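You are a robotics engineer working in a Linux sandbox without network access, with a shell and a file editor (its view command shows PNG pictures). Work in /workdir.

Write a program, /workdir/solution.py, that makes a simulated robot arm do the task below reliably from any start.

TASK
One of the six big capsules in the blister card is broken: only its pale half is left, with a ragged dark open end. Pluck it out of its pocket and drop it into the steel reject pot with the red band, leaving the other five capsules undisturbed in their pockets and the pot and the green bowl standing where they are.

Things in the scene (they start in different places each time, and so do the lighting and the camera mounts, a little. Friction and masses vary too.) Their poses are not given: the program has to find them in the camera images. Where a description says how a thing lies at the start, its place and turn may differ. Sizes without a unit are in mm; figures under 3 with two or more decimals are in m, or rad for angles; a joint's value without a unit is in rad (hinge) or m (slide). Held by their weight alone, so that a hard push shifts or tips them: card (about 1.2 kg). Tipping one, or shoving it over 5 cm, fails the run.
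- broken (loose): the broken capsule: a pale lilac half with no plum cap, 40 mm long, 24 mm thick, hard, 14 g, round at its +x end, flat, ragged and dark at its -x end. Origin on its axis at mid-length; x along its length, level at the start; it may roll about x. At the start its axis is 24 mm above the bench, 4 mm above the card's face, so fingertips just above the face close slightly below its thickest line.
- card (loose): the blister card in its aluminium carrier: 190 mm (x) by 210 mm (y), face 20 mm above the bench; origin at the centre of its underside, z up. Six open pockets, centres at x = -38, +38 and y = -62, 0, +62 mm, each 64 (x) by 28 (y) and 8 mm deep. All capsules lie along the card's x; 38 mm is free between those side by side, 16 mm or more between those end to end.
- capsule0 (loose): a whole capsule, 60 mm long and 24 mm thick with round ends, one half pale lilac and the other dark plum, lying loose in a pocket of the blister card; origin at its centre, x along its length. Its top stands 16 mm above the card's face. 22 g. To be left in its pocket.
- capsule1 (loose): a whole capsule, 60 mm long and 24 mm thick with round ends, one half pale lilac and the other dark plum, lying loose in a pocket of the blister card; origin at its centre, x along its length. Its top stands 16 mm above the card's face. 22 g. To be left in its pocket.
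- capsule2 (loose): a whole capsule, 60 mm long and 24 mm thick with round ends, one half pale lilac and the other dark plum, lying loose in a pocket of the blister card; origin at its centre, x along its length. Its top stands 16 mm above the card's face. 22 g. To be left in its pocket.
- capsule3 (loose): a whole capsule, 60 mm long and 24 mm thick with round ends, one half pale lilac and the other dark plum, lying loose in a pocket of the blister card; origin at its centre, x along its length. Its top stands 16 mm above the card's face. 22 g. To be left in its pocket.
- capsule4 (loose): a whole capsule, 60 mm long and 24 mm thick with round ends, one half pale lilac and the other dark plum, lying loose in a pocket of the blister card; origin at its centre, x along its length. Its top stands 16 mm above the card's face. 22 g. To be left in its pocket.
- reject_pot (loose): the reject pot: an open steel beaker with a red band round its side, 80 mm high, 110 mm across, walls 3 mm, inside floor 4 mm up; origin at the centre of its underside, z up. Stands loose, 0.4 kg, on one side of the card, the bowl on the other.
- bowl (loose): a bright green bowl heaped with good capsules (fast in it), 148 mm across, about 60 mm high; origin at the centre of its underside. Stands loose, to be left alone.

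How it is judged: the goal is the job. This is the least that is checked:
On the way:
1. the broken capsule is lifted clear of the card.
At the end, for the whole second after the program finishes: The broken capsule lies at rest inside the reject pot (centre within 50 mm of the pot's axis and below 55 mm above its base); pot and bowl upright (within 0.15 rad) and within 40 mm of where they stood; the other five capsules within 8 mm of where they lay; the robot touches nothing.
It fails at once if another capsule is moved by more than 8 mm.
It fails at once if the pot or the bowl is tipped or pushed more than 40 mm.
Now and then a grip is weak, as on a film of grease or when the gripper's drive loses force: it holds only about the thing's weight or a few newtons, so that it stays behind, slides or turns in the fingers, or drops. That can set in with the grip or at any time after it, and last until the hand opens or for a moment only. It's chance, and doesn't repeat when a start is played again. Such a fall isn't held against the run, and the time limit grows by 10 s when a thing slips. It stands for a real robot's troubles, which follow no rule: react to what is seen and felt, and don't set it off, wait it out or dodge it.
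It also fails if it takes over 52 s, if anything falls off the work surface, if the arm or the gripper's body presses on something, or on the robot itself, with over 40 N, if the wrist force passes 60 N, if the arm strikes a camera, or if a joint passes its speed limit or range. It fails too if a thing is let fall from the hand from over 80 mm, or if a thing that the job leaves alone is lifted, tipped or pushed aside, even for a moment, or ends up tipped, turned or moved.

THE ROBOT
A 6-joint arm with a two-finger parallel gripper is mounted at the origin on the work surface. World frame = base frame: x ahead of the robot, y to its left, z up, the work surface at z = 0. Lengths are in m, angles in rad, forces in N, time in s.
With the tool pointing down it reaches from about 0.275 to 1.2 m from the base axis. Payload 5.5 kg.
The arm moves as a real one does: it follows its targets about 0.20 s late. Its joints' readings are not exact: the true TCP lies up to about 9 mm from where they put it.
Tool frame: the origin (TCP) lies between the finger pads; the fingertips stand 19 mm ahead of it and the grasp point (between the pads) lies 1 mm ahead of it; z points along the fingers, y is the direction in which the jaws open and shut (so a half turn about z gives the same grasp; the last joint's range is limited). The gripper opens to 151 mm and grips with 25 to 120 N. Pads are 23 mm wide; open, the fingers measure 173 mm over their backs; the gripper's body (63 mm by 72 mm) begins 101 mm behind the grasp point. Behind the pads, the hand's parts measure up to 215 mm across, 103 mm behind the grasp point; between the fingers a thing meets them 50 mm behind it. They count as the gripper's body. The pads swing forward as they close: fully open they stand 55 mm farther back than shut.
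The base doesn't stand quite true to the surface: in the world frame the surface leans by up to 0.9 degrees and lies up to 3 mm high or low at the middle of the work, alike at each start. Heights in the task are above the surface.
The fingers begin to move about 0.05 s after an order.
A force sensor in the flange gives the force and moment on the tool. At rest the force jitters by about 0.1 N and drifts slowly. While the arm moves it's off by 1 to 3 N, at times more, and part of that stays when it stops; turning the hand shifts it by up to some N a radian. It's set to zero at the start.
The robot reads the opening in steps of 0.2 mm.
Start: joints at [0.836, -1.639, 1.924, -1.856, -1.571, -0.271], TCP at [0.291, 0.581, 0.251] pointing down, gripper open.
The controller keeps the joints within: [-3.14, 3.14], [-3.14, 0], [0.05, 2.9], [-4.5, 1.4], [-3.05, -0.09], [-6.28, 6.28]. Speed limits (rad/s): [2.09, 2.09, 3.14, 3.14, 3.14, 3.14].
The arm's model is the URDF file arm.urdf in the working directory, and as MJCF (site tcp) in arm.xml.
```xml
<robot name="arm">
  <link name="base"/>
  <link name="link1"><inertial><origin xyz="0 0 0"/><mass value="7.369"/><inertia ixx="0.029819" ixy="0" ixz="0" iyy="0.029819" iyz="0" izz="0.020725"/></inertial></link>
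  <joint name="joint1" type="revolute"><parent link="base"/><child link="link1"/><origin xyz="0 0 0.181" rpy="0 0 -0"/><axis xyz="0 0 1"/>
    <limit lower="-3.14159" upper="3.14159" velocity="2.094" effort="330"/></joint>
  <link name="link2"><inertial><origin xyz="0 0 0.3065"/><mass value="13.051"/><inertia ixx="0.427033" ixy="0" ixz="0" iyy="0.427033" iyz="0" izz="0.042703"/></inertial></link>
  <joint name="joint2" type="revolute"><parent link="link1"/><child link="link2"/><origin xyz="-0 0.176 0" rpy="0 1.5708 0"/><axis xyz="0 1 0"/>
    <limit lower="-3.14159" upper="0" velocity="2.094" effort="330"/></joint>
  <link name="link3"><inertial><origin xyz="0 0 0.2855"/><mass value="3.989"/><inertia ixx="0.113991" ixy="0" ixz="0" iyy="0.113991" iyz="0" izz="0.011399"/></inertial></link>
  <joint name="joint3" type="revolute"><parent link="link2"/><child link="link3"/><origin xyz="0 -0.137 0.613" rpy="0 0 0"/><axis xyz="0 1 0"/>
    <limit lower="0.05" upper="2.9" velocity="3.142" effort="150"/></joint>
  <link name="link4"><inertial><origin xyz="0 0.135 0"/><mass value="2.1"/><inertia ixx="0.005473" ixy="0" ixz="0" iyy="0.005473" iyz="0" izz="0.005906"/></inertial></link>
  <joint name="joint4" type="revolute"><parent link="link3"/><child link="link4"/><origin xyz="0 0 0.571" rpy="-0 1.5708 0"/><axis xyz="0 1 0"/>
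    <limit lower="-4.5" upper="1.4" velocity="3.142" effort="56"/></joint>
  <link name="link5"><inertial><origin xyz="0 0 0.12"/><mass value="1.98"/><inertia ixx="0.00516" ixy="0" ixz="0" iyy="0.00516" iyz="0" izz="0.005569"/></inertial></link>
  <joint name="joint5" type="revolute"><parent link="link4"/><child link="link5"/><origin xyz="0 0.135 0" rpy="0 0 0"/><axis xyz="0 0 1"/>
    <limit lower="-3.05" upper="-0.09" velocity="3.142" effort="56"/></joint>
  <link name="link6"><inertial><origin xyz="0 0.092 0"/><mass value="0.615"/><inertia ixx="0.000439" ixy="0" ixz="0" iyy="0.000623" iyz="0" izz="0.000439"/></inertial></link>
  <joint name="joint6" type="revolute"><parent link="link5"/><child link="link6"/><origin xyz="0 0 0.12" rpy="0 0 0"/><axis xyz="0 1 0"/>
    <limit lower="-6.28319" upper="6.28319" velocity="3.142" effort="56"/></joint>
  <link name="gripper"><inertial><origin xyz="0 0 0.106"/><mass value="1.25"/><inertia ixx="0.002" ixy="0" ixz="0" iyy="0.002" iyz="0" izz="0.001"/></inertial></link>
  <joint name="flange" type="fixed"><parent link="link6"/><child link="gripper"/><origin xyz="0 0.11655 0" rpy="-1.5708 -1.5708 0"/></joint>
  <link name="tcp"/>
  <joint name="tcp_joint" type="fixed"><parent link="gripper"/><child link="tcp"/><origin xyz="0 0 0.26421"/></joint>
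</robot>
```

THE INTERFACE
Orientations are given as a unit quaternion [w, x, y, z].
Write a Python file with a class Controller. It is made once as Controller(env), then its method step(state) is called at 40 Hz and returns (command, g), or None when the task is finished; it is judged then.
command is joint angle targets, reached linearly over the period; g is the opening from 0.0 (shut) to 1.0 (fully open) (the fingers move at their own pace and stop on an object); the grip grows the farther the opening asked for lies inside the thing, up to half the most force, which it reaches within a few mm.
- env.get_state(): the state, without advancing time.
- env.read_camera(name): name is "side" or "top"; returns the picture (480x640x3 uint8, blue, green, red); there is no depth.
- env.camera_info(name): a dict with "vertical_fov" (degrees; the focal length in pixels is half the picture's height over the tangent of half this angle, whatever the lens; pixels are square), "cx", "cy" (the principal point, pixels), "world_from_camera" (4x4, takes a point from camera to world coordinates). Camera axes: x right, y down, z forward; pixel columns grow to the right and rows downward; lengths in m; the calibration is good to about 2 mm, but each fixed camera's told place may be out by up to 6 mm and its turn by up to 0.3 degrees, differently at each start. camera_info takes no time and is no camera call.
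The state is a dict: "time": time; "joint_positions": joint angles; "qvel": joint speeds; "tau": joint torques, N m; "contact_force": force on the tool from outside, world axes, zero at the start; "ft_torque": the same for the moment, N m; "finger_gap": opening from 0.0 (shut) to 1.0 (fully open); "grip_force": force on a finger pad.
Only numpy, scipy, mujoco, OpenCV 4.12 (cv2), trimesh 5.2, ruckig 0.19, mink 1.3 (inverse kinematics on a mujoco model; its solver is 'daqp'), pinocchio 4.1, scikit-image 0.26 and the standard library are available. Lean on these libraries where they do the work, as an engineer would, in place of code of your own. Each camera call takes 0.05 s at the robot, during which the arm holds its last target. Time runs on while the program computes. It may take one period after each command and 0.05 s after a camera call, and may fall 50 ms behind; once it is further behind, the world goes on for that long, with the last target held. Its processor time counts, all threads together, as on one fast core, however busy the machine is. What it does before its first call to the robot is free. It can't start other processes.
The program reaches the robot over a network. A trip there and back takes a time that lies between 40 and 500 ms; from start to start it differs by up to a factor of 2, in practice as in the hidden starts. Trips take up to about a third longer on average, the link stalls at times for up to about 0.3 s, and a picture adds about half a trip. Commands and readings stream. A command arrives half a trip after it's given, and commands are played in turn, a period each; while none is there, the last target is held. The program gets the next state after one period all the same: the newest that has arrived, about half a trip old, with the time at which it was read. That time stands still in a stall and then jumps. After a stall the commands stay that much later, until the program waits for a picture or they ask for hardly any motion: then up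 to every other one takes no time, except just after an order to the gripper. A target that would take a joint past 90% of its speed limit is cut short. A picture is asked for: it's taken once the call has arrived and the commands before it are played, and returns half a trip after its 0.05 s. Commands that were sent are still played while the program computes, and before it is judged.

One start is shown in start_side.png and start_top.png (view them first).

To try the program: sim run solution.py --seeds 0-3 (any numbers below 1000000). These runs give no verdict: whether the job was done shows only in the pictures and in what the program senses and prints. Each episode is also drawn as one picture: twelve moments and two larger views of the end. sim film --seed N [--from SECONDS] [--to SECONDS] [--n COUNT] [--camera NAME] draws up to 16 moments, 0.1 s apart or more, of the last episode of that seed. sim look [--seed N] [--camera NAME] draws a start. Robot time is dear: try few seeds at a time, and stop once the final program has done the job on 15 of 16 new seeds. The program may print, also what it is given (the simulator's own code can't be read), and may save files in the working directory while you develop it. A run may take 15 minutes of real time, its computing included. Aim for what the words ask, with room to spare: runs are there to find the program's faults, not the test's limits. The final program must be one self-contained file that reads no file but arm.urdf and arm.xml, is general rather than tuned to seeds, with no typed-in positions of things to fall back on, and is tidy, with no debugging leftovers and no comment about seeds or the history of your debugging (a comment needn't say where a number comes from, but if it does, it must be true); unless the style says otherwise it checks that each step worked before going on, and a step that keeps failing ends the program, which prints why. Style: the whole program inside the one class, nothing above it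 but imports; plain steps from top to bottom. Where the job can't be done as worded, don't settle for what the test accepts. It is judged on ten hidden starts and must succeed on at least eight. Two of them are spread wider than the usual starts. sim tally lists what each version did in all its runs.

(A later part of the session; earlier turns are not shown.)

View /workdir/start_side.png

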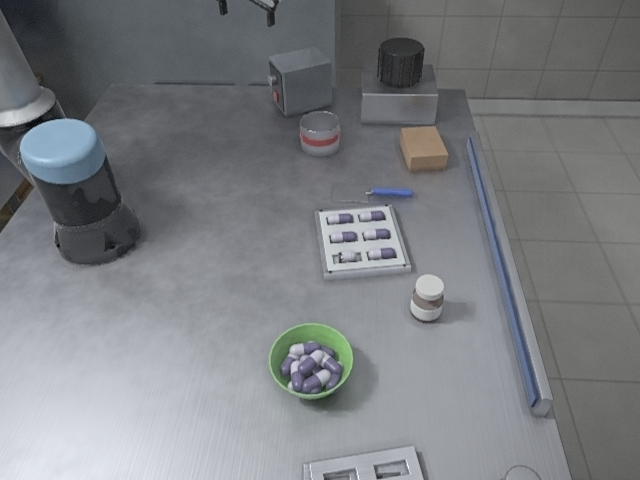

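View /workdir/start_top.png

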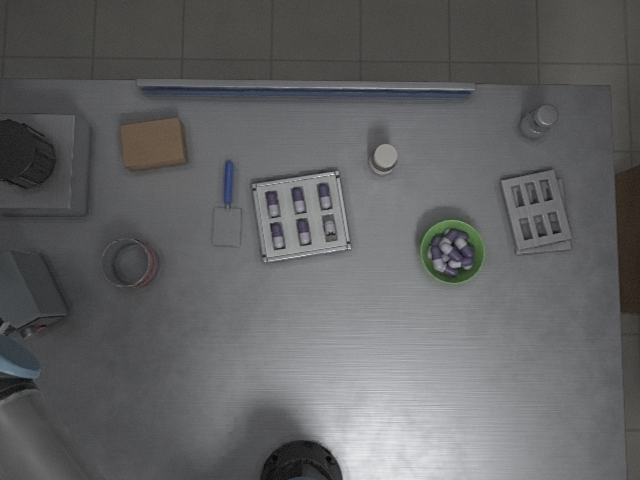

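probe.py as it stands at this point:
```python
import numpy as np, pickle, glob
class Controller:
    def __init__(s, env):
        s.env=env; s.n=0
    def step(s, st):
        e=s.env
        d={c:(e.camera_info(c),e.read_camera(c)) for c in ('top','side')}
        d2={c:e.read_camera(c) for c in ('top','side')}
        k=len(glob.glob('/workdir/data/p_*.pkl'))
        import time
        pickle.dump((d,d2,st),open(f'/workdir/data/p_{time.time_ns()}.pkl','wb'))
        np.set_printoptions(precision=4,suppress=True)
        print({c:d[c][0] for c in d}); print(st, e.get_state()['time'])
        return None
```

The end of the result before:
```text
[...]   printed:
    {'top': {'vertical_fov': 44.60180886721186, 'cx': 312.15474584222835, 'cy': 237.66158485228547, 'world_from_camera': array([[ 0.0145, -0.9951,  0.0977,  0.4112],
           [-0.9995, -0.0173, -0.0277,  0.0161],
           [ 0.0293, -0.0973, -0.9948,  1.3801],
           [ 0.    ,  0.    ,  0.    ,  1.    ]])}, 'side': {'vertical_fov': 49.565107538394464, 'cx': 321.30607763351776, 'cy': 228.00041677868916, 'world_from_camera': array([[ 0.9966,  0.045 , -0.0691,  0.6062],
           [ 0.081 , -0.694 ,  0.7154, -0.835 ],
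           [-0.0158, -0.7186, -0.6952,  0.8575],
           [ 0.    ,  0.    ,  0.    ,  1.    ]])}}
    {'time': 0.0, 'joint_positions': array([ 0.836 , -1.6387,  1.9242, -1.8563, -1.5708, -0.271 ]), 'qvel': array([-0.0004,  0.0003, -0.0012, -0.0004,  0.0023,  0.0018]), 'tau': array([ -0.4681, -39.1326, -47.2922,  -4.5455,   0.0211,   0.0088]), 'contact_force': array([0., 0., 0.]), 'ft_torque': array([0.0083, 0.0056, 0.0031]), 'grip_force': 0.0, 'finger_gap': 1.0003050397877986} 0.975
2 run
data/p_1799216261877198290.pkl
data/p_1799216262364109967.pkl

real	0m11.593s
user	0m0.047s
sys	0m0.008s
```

```bash
cd /workdir; sed -i '/print(/d' probe.py; sim run probe.py --seeds 2-15 | grep -c ran; i=0; for f in $(ls data/p_*.pkl); do echo $f; done | wc -l
python - <<'E'
import pickle,glob,cv2,numpy as np
looks={s:cv2.imread(f'data/look_{s}_top.png').astype(float) for s in range(24)}
import os
for f in sorted(glob.glob('data/p_*.pkl')):
    d,d2,st=pickle.load(open(f,'rb'))
    e={s:np.abs(looks[s]-d['top'][1]).mean() for s in looks}
    s=min(e,key=e.get); print(s,round(e[s],2),np.std(d['top'][1].astype(float)-d2['top']).round(2),np.std(d['side'][1].astype(float)-d2['side']).round(2),d['top'][0]['world_from_camera'][:3,3].round(3),d['side'][0]['world_from_camera'][:3,3].round(3))
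    os.rename(f,f'data/s{s}.pkl')
E
```

View /tmp/m_side1.png

```text
14
16
0 1.98 2.58 2.64 [ 0.412 -0.004  1.398] [ 0.59  -0.832  0.862]
1 1.91 2.48 2.21 [0.411 0.016 1.38 ] [ 0.606 -0.835  0.858]
3 1.99 2.58 2.5 [ 0.439 -0.017  1.413] [ 0.606 -0.823  0.856]
2 1.93 2.5 2.67 [ 0.409 -0.013  1.382] [ 0.591 -0.824  0.866]
4 1.98 2.55 2.17 [ 0.427 -0.012  1.403] [ 0.584 -0.825  0.857]
5 1.98 2.59 2.77 [ 0.415 -0.004  1.411] [ 0.595 -0.835  0.876]
9 1.93 2.51 2.4 [ 0.426 -0.01   1.397] [ 0.582 -0.811  0.86 ]
7 1.88 2.41 2.12 [ 0.398 -0.004  1.388] [ 0.583 -0.838  0.855]
6 2.05 2.62 2.83 [0.407 0.    1.379] [ 0.591 -0.809  0.848]
8 2.05 2.71 2.16 [0.412 0.01  1.414] [ 0.616 -0.815  0.855]
10 1.9 2.48 2.44 [ 0.408 -0.011  1.401] [ 0.6   -0.809  0.854]
11 2.0 2.59 2.19 [ 0.425 -0.004  1.417] [ 0.607 -0.848  0.867]
12 1.89 2.45 2.06 [0.42  0.008 1.385] [ 0.608 -0.809  0.876]
13 1.89 2.46 2.54 [0.436 0.006 1.409] [ 0.613 -0.832  0.867]
14 1.93 2.49 2.08 [0.441 0.011 1.389] [ 0.583 -0.841  0.871]
15 1.94 2.51 2.15 [ 0.441 -0.016  1.407] [ 0.61  -0.829  0.857]
```

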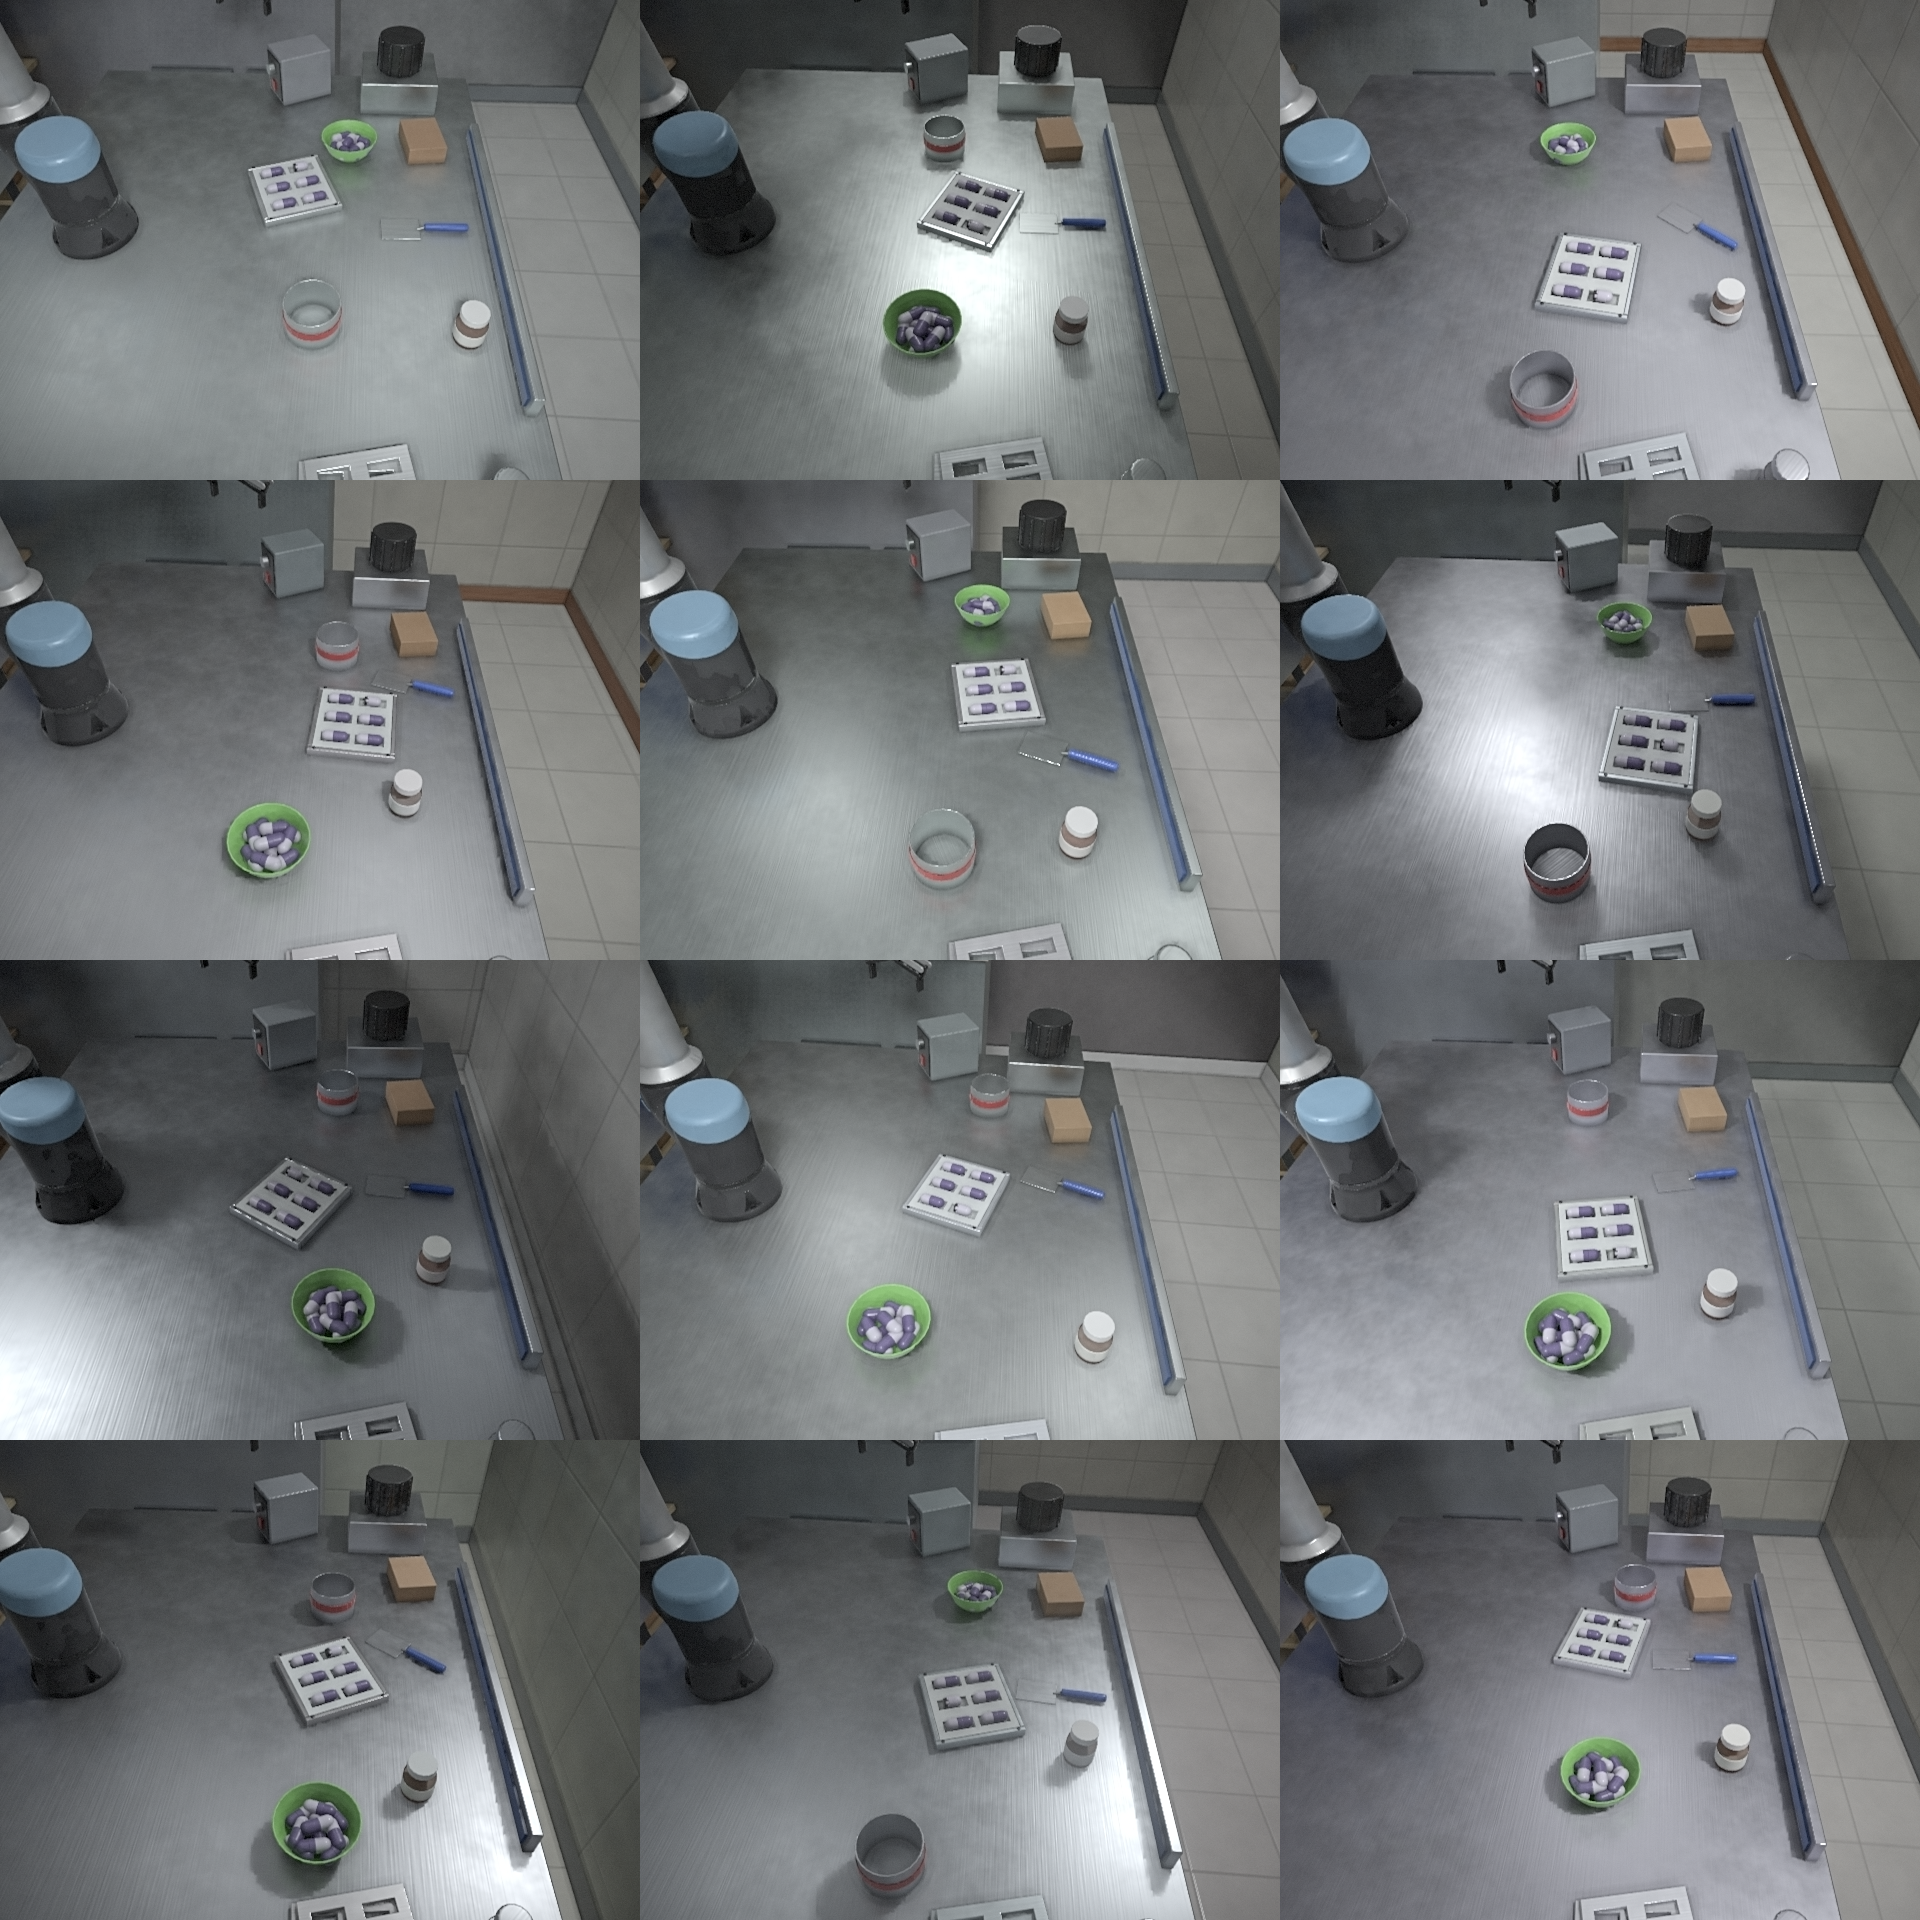

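```bash
cd /workdir; cat > lib.py <<'E'
import pickle,cv2,numpy as np
def load(s):
    d,d2,st=pickle.load(open(f'/workdir/data/s{s}.pkl','rb'))
    return {c:d[c][0] for c in d},{c:d[c][1] for c in d},d2
def proj(info,P):
    T=np.array(info['world_from_camera']);f=240/np.tan(np.radians(info['vertical_fov'])/2)
    p=(np.asarray(P)-T[:3,3])@T[:3,:3]
    return p[...,:2]/p[...,2:]*f+[info['cx'],info['cy']]
def samp(im,uv,m=cv2.INTER_LINEAR):
    return cv2.remap(im,uv[...,0].astype('f4'),uv[...,1].astype('f4'),m)
def grid(x0,x1,y0,y1,z,st):
    X,Y=np.meshgrid(np.arange(x0,x1,st),np.arange(y0,y1,st),indexing='ij')
    return np.stack([X,Y,0*X+z],-1)
def tile(ims,n):
    while len(ims)%n: ims=ims+[ims[0]*0]
    return cv2.vconcat([cv2.hconcat(ims[i:i+n]) for i in range(0,len(ims),n)])
E
python - <<'E'
from lib import *
out=[]
for s in range(16):
    info,im,_=load(s)
    G=grid(.25,.9,-.55,.55,.028,.003)
    row=[]
    for c in ('top','side'):
        a=samp(im[c],proj(info[c],G)).astype('f4')
        l=np.log(cv2.GaussianBlur(a,(0,0),1)+8)
        b,g,r=cv2.split(l)
        plum=np.minimum((b-g),(r-g)*3)
        red=r-np.maximum(g,b)
        row.append(np.clip(np.dstack([plum*700,(g-np.maximum(r,b))*500,red*700]),0,255).astype('u1'))
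    out.append(cv2.hconcat(row))
cv2.imwrite('/tmp/z.png',tile(out,2))
E
```

View /tmp/z.png

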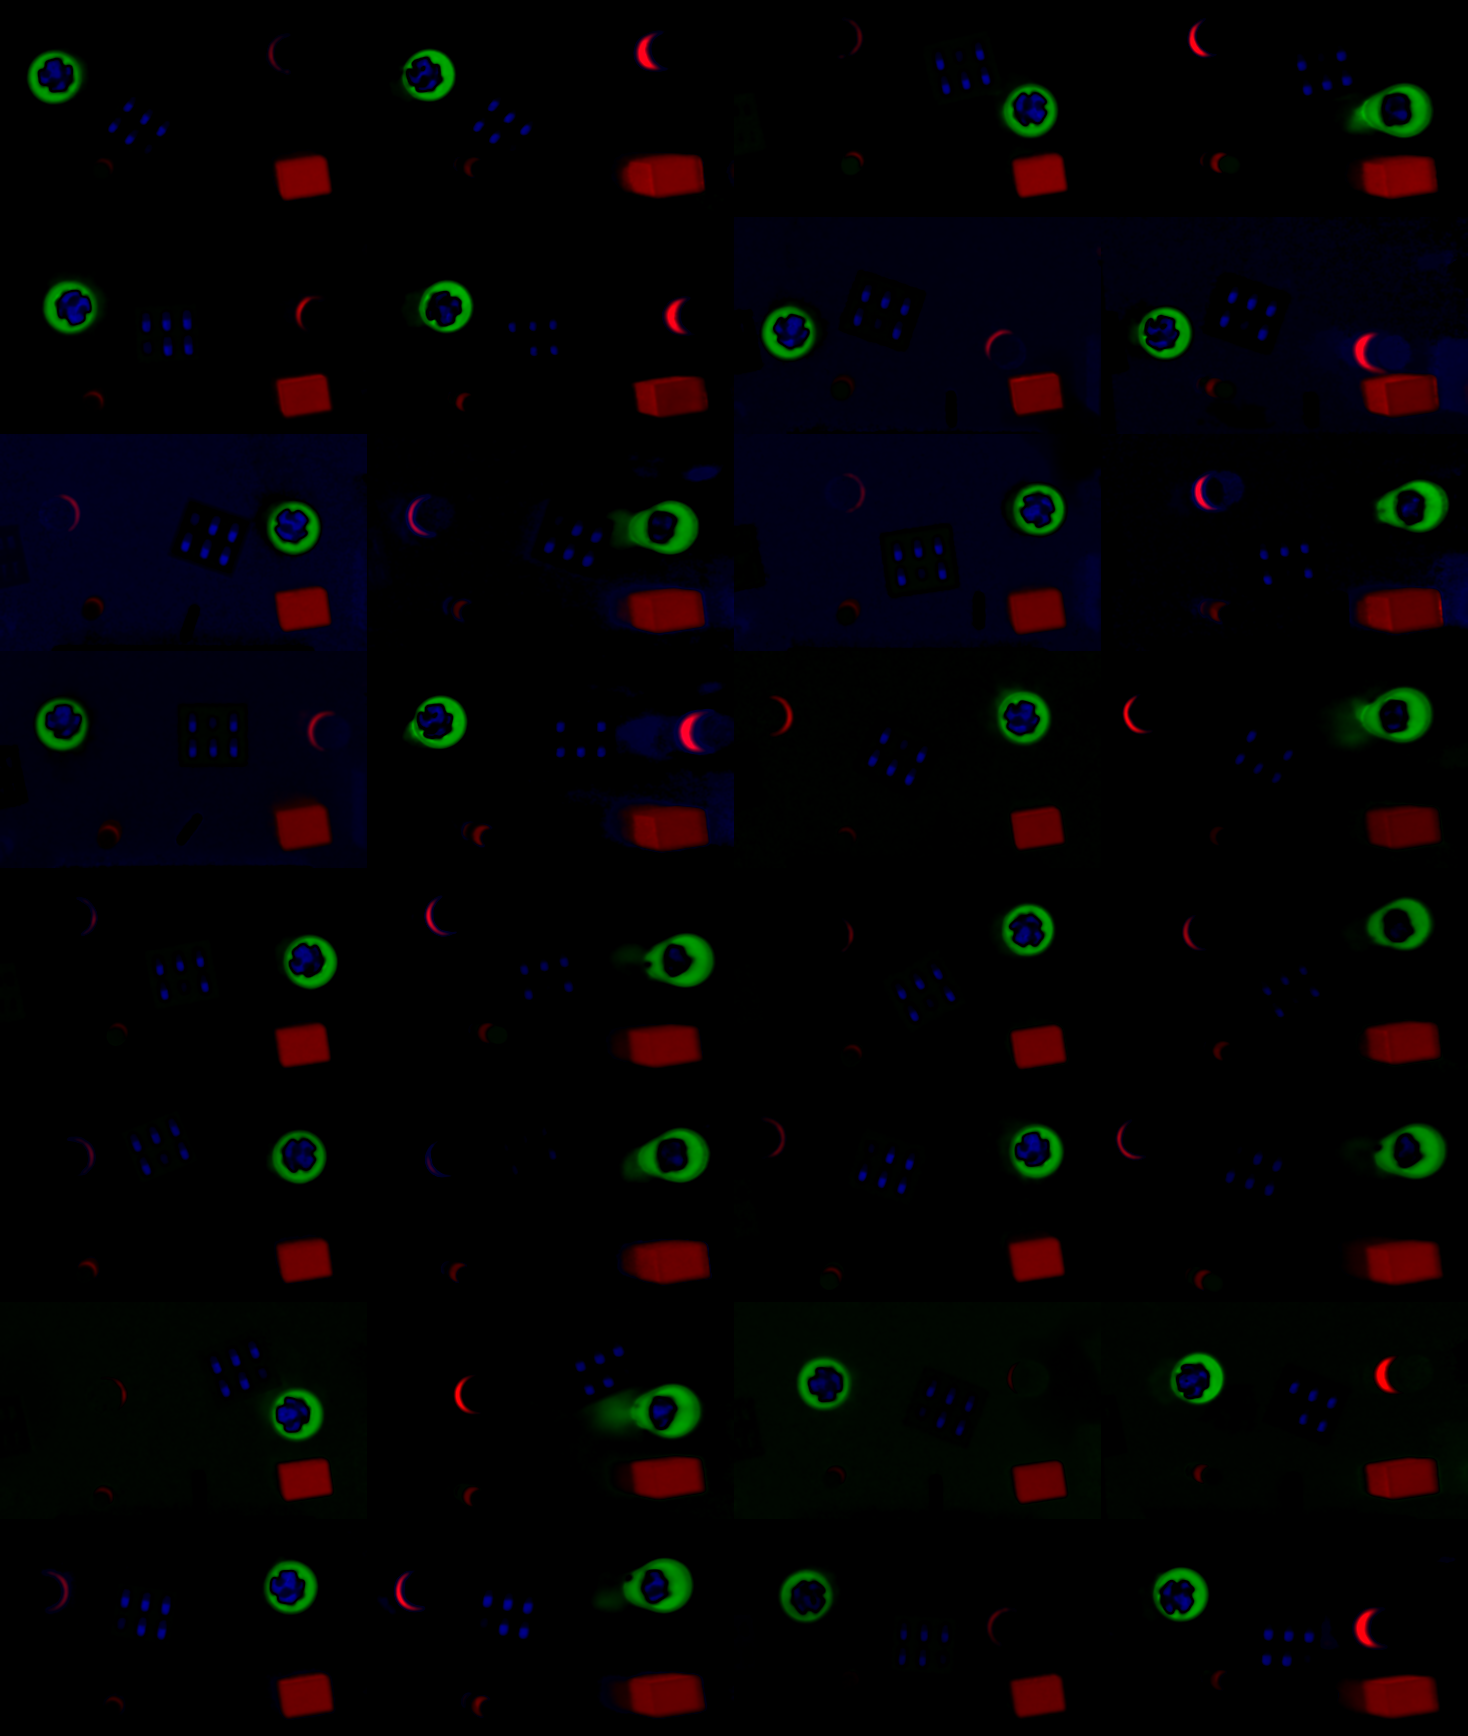

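```bash
cd /workdir; cat > card.py <<'E'
from lib import *
import time
from scipy.optimize import least_squares
POCK=np.array([(x,y) for x in(-.038,.038) for y in(-.062,0,.062)])
def rot(a): return np.array([[np.cos(a),-np.sin(a),0],[np.sin(a),np.cos(a),0],[0,0,1]])
def chroma(im):
    l=np.log(im.astype('f4')+8); l-=l[...,1:2].copy()
    return l-np.median(l[::4,::4].reshape(-1,3),0)
def coarse(info,ims):
    st=.003;G=grid(.2,1.0,-.6,.6,.03,st)
    c=chroma(ims['top']); c=samp(c.astype('f4'),proj(info['top'],G))
    b,r=c[...,0],c[...,2]
    plum=np.minimum(b,3*r+.03)
    plum=cv2.GaussianBlur(plum,(0,0),1.7)
    green=cv2.GaussianBlur(-np.maximum(b,r),(0,0),2)>.15
    plum[cv2.dilate(green.astype('u1'),cv2.getStructuringElement(cv2.MORPH_ELLIPSE,(21,21)))>0]=0
    plum=cv2.morphologyEx(plum,cv2.MORPH_TOPHAT,np.ones((13,13),'u1'))
    best=(0,)
    n=30;H,W=plum.shape
    for a in np.arange(-np.pi/2,np.pi/2,.05):
        o=np.round(POCK@rot(a)[:2,:2].T/st).astype(int)
        S=np.stack([plum[n+i:H-n+i,n+j:W-n+j] for i,j in o])
        S=np.sqrt(S); sc=(S.sum(0)-S.min(0))
        i,j=np.unravel_index(sc.argmax(),sc.shape)
        if sc[i,j]>best[0]: best=(sc[i,j],G[i+n,j+n],a,S[:,i,j]**2)
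    return best
if __name__=='__main__':
  out=[]
  for s in range(16):
    info,im,_=load(s);t=time.time()
    sc,p,a,v=coarse(info,im);print(s,round(sc,2),p.round(3),round(a,2),v.round(2),round(time.time()-t,2))
    p=p-rot(a)@[.015,0,.01]
    G=grid(-.11,.11,-.12,.12,0,.0006)@rot(a).T+p
    out.append(cv2.hconcat([samp(im[c],proj(info[c],G),cv2.INTER_CUBIC) for c in im]))
  cv2.imwrite('/tmp/z.png',tile(out[:8],2));cv2.imwrite('/tmp/z2.png',tile(out[8:],2))
E
python card.py
```

View /tmp/z.png

```text
0 2.27 [ 0.638 -0.141  0.03 ] -0.62 [0.2  0.2  0.2  0.21 0.21 0.04] 0.06
1 2.29 [0.464 0.135 0.03 ] 0.23 [0.21 0.05 0.21 0.21 0.21 0.21] 0.05
2 2.12 [ 0.611 -0.051  0.03 ] 0.03 [0.18 0.18 0.18 0.05 0.18 0.18] 0.05
3 2.24 [ 0.542 -0.111  0.03 ] -0.32 [0.2  0.21 0.21 0.19 0.07 0.19] 0.05
4 2.29 [0.569 0.075 0.03 ] -0.32 [0.05 0.21 0.21 0.21 0.21 0.21] 0.05
5 2.28 [0.641 0.006 0.03 ] 0.13 [0.2  0.21 0.21 0.21 0.06 0.21] 0.05
6 2.08 [0.512 0.087 0.03 ] 0.03 [0.17 0.07 0.17 0.17 0.17 0.18] 0.06
7 2.23 [ 0.572 -0.063  0.03 ] -0.47 [0.2  0.05 0.2  0.2  0.2  0.19] 0.05
8 2.27 [ 0.578 -0.003  0.03 ] 0.18 [0.21 0.21 0.21 0.2  0.05 0.2 ] 0.05
9 2.2 [0.632 0.024 0.03 ] 0.53 [0.19 0.19 0.19 0.2  0.04 0.2 ] 0.05
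10 2.05 [ 0.446 -0.069  0.03 ] 0.38 [0.17 0.17 0.16 0.17 0.04 0.17] 0.05
11 2.32 [ 0.503 -0.096  0.03 ] -0.32 [0.05 0.21 0.21 0.22 0.22 0.21] 0.05
12 2.2 [0.458 0.171 0.03 ] 0.38 [0.19 0.19 0.19 0.19 0.2  0.05] 0.05
13 1.98 [0.575 0.081 0.03 ] -0.37 [0.16 0.16 0.15 0.05 0.16 0.16] 0.05
14 2.24 [ 0.545 -0.123  0.03 ] -0.17 [0.2  0.21 0.2  0.04 0.2  0.2 ] 0.07
15 1.84 [0.638 0.018 0.03 ] -0.07 [0.14 0.14 0.13 0.13 0.13 0.04] 0.05
```

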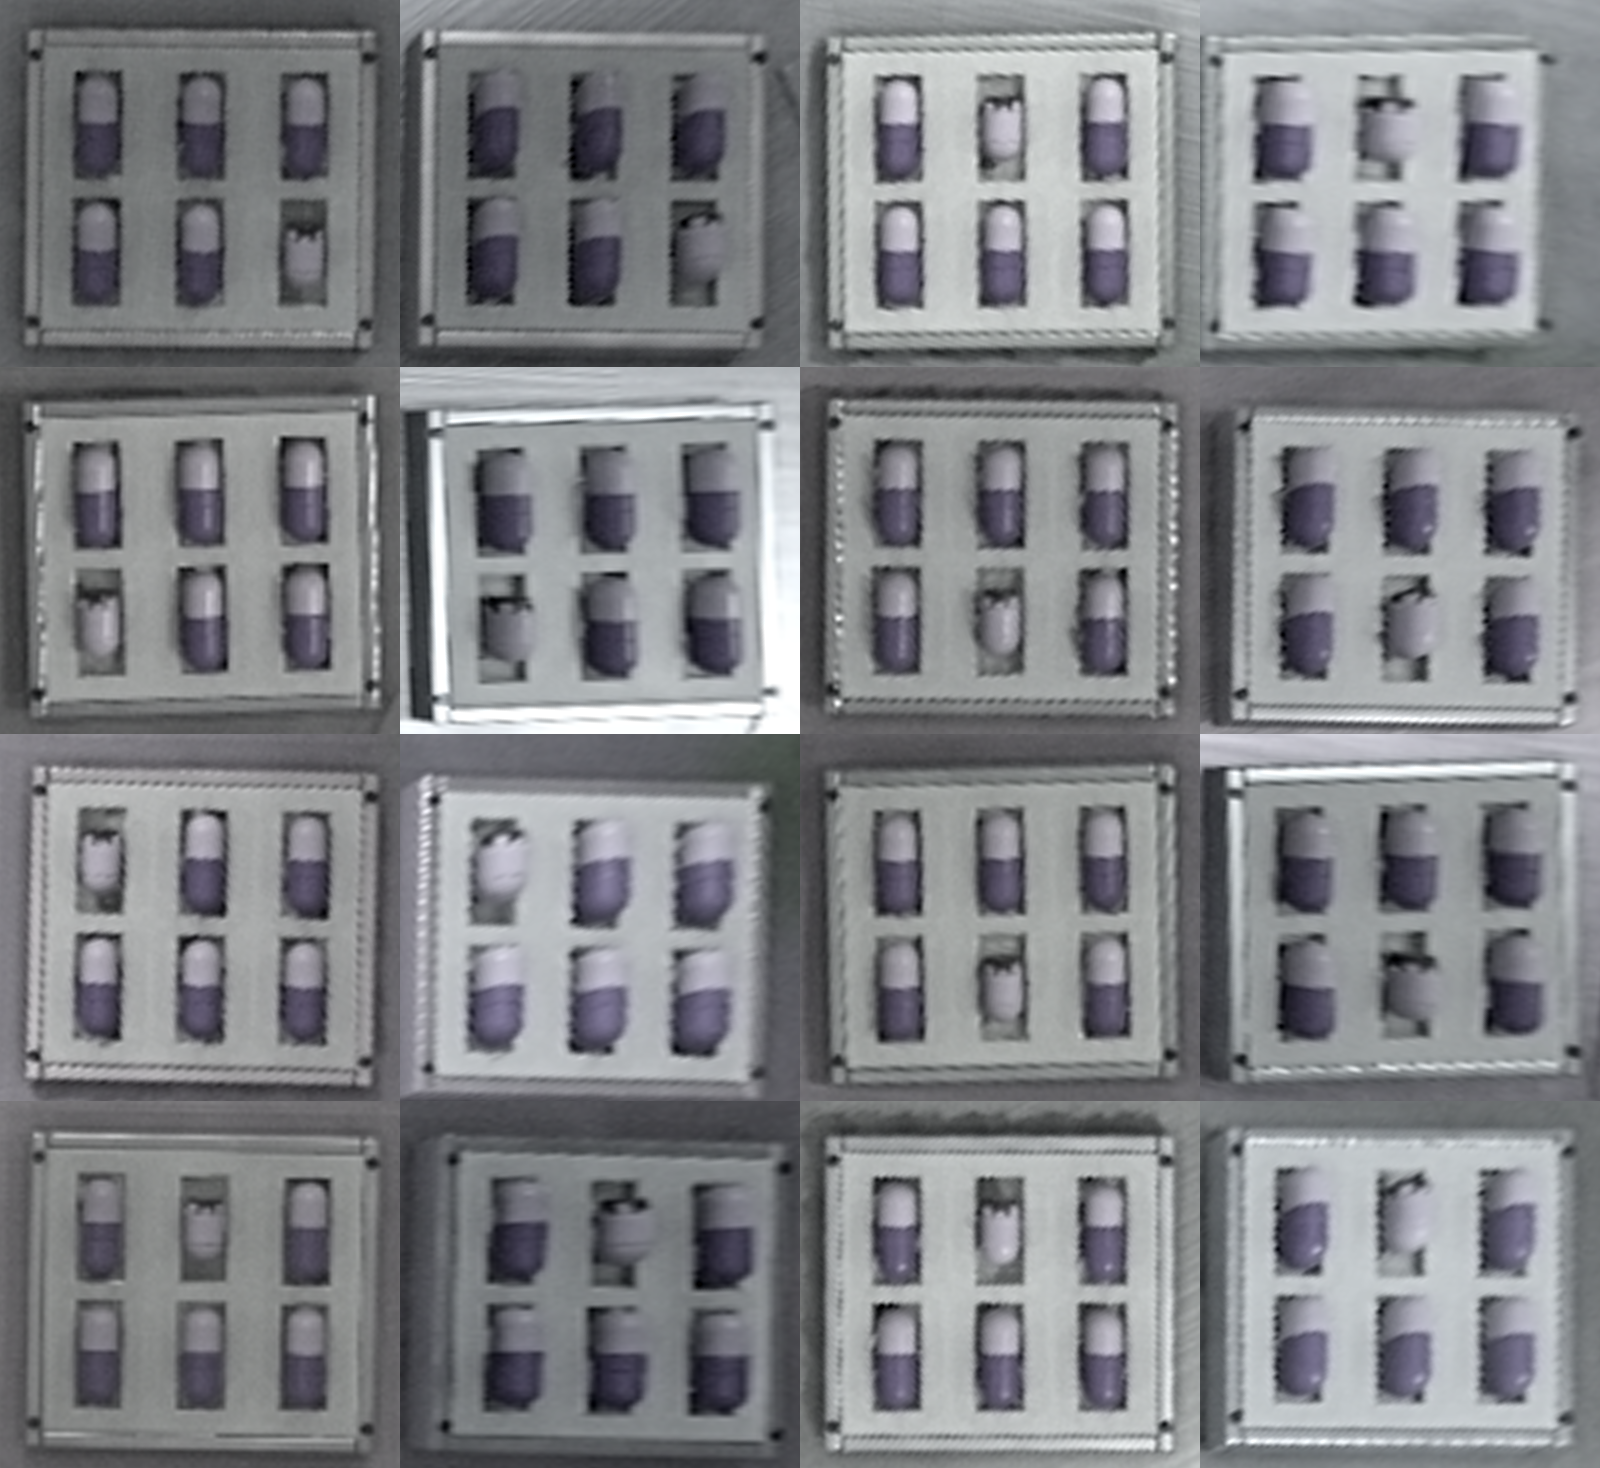

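```bash
cd /workdir; cat > card2.py <<'E'
from card import *
def rays(info,uv):
    T=np.array(info['world_from_camera']);f=240/np.tan(np.radians(info['vertical_fov'])/2)
    d=np.concatenate([(uv-[info['cx'],info['cy']])/f,np.ones(uv.shape[:-1]+(1,))],-1)@T[:3,:3].T
    return T[:3,3],d/np.linalg.norm(d,axis=-1,keepdims=True)
def soft(d,w=.0009): return .5-.5*np.tanh(d/w/1.6)
def layers(o,d,pose,k):
    R=rot(pose[2]);o=(o-[pose[0],pose[1],0])@R;d=d@R
    hit=o+d*((.02-o[2])/d[:,2:]); ax=o+d*((.024-o[2])/d[:,2:])
    idx=np.linalg.norm(ax[:,None,:2]-POCK,axis=2).argmin(1)
    c=np.c_[POCK[idx],np.full(len(d),.024)]
    pocket=soft((np.abs(hit-c)[:,:2]-[.032,.014]).max(1))
    w=ax-c; br=idx==k
    wp=w-d*(w*d).sum(1,keepdims=True); ep=np.array([1.,0,0])-d*d[:,:1]
    s=(wp*ep).sum(1)/(ep*ep).sum(1)
    s=np.clip(s,-.018,np.where(br,.008,.018))
    n=wp-ep*s[:,None]; r=np.linalg.norm(n,axis=1)
    n=n-d*np.sqrt(np.maximum(.012**2-r**2,0))[:,None]
    x=s+n[:,0]; n/=np.linalg.norm(n,axis=1,keepdims=True)
    body=soft(r-.012)*np.where(br,soft(-.015-x),1)
    plum=body*soft(-x)*~br; pale=body-plum
    cols=[(1-body)*(1-pocket),(1-body)*pocket*br,(1-body)*pocket*~br,pale,plum,pale*n[:,2],plum*n[:,2]]
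    return np.stack(cols,1)
def fit(info,im,pose,k):
    uv=np.stack(np.meshgrid(np.arange(640),np.arange(480)),-1).astype(float)
    c=proj(info,[pose[0],pose[1],.02]).astype(int)
    sl=np.s_[max(c[1]-70,0):c[1]+70,max(c[0]-70,0):c[0]+70]
    o,d=rays(info,uv[sl].reshape(-1,2));y=cv2.GaussianBlur(im.astype('f4'),(0,0),.6)[sl].reshape(-1,3)
    h=(o+d*((.02-o[2])/d[:,2:])-[pose[0],pose[1],0])@rot(pose[2])
    m=(abs(h[:,0])<.078)&(abs(h[:,1])<.088);d=d[m];y=y[m]
    def res(p):
        A=layers(o,d,p,k); return (A@np.linalg.lstsq(A,y,rcond=None)[0]-y).ravel()
    r=least_squares(res,pose,x_scale=[.001,.001,.02],max_nfev=15,xtol=1e-4,ftol=1e-4)
    return r.x,1-np.mean(r.fun**2)/y.var(0).mean(),r.nfev
def find(info,im):
    sc,p,a,v=coarse(info,im);k=v.argmin()
    p=p-rot(a)@[.015,0,.01]
    t,q,n=fit(info['top'],im['top'],[p[0],p[1],a],k)
    sd,q2,n2=fit(info['side'],im['side'],t,k)
    sd,q2,n3=fit(info['side'],im['side'],sd,k)
    return t,sd,k,q,q2
if __name__=='__main__':
  np.set_printoptions(precision=3,suppress=True)
  for s in range(16):
    info,im,im2=load(s);t0=time.process_time()
    t,sd,k,q,q2=find(info,im);t0=time.process_time()-t0
    t_,sd_,*_=find(info,im2)
    print(s,t,((sd-t)*1000).round(1),round(q,2),round(q2,2),((sd-sd_)*1000).round(2),round(t0,2))
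E
OMP_NUM_THREADS=1 OPENBLAS_NUM_THREADS=1 python card2.py
```

```text
0 [ 0.628 -0.133 -0.633] [-2.4 -4.6  2. ] 0.84 0.9 [-0.   -0.01 -0.15] 0.38
1 [0.453 0.133 0.235] [  3.3 -12.6  -7.7] 0.88 0.89 [-0.    0.01 -0.11] 0.43
2 [ 0.599 -0.05   0.055] [ 3.5  0.4 -3.8] 0.78 0.88 [ 0.    0.   -0.05] 0.38
3 [ 0.532 -0.107 -0.33 ] [ 4.5  0.9 -4.6] 0.76 0.89 [ 0.04  0.02 -0.42] 0.41
4 [ 0.559  0.079 -0.34 ] [ 5.1 -6.6 -2.9] 0.84 0.89 [-0.    0.   -0.09] 0.52
5 [0.629 0.006 0.148] [-1.7  0.3  1.1] 0.81 0.9 [-0.    0.   -0.12] 0.36
6 [0.501 0.088 0.009] [ 2.3  5.9 -8.6] 0.89 0.88 [-0.   -0.01 -0.11] 0.57
7 [ 0.563 -0.059 -0.471] [-4.8  2.3 -4.2] 0.86 0.91 [ 0.05 -0.02  0.17] 0.38
8 [ 0.568 -0.006  0.188] [ 0.8 -5.5 -5.5] 0.88 0.88 [-0.    0.01 -0.06] 0.42
9 [0.62  0.02  0.505] [-10.2  -5.1   1.6] 0.78 0.87 [0.02 0.   0.06] 0.65
10 [ 0.434 -0.074  0.379] [3.5 4.1 0.3] 0.82 0.84 [ 0.   -0.01 -0.12] 0.5
11 [ 0.493 -0.092 -0.311] [ 6.3  4.4 -4.6] 0.86 0.89 [ 0.    0.   -0.03] 0.38
12 [0.449 0.166 0.369] [-5.7 -6.4 -1.8] 0.72 0.84 [-0.01 -0.01  0.33] 0.4
13 [ 0.565  0.086 -0.374] [ -8.7  -7.6 -11.4] 0.85 0.91 [-0.03  0.03  0.2 ] 0.45
14 [ 0.534 -0.12  -0.16 ] [ -1.7 -10.4  -0.9] 0.88 0.87 [ 0.02 -0.   -0.07] 0.51
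15 [ 0.626  0.018 -0.064] [ 0.3 -4.2 -6.5] 0.87 0.86 [0.   0.   0.05] 0.42
```

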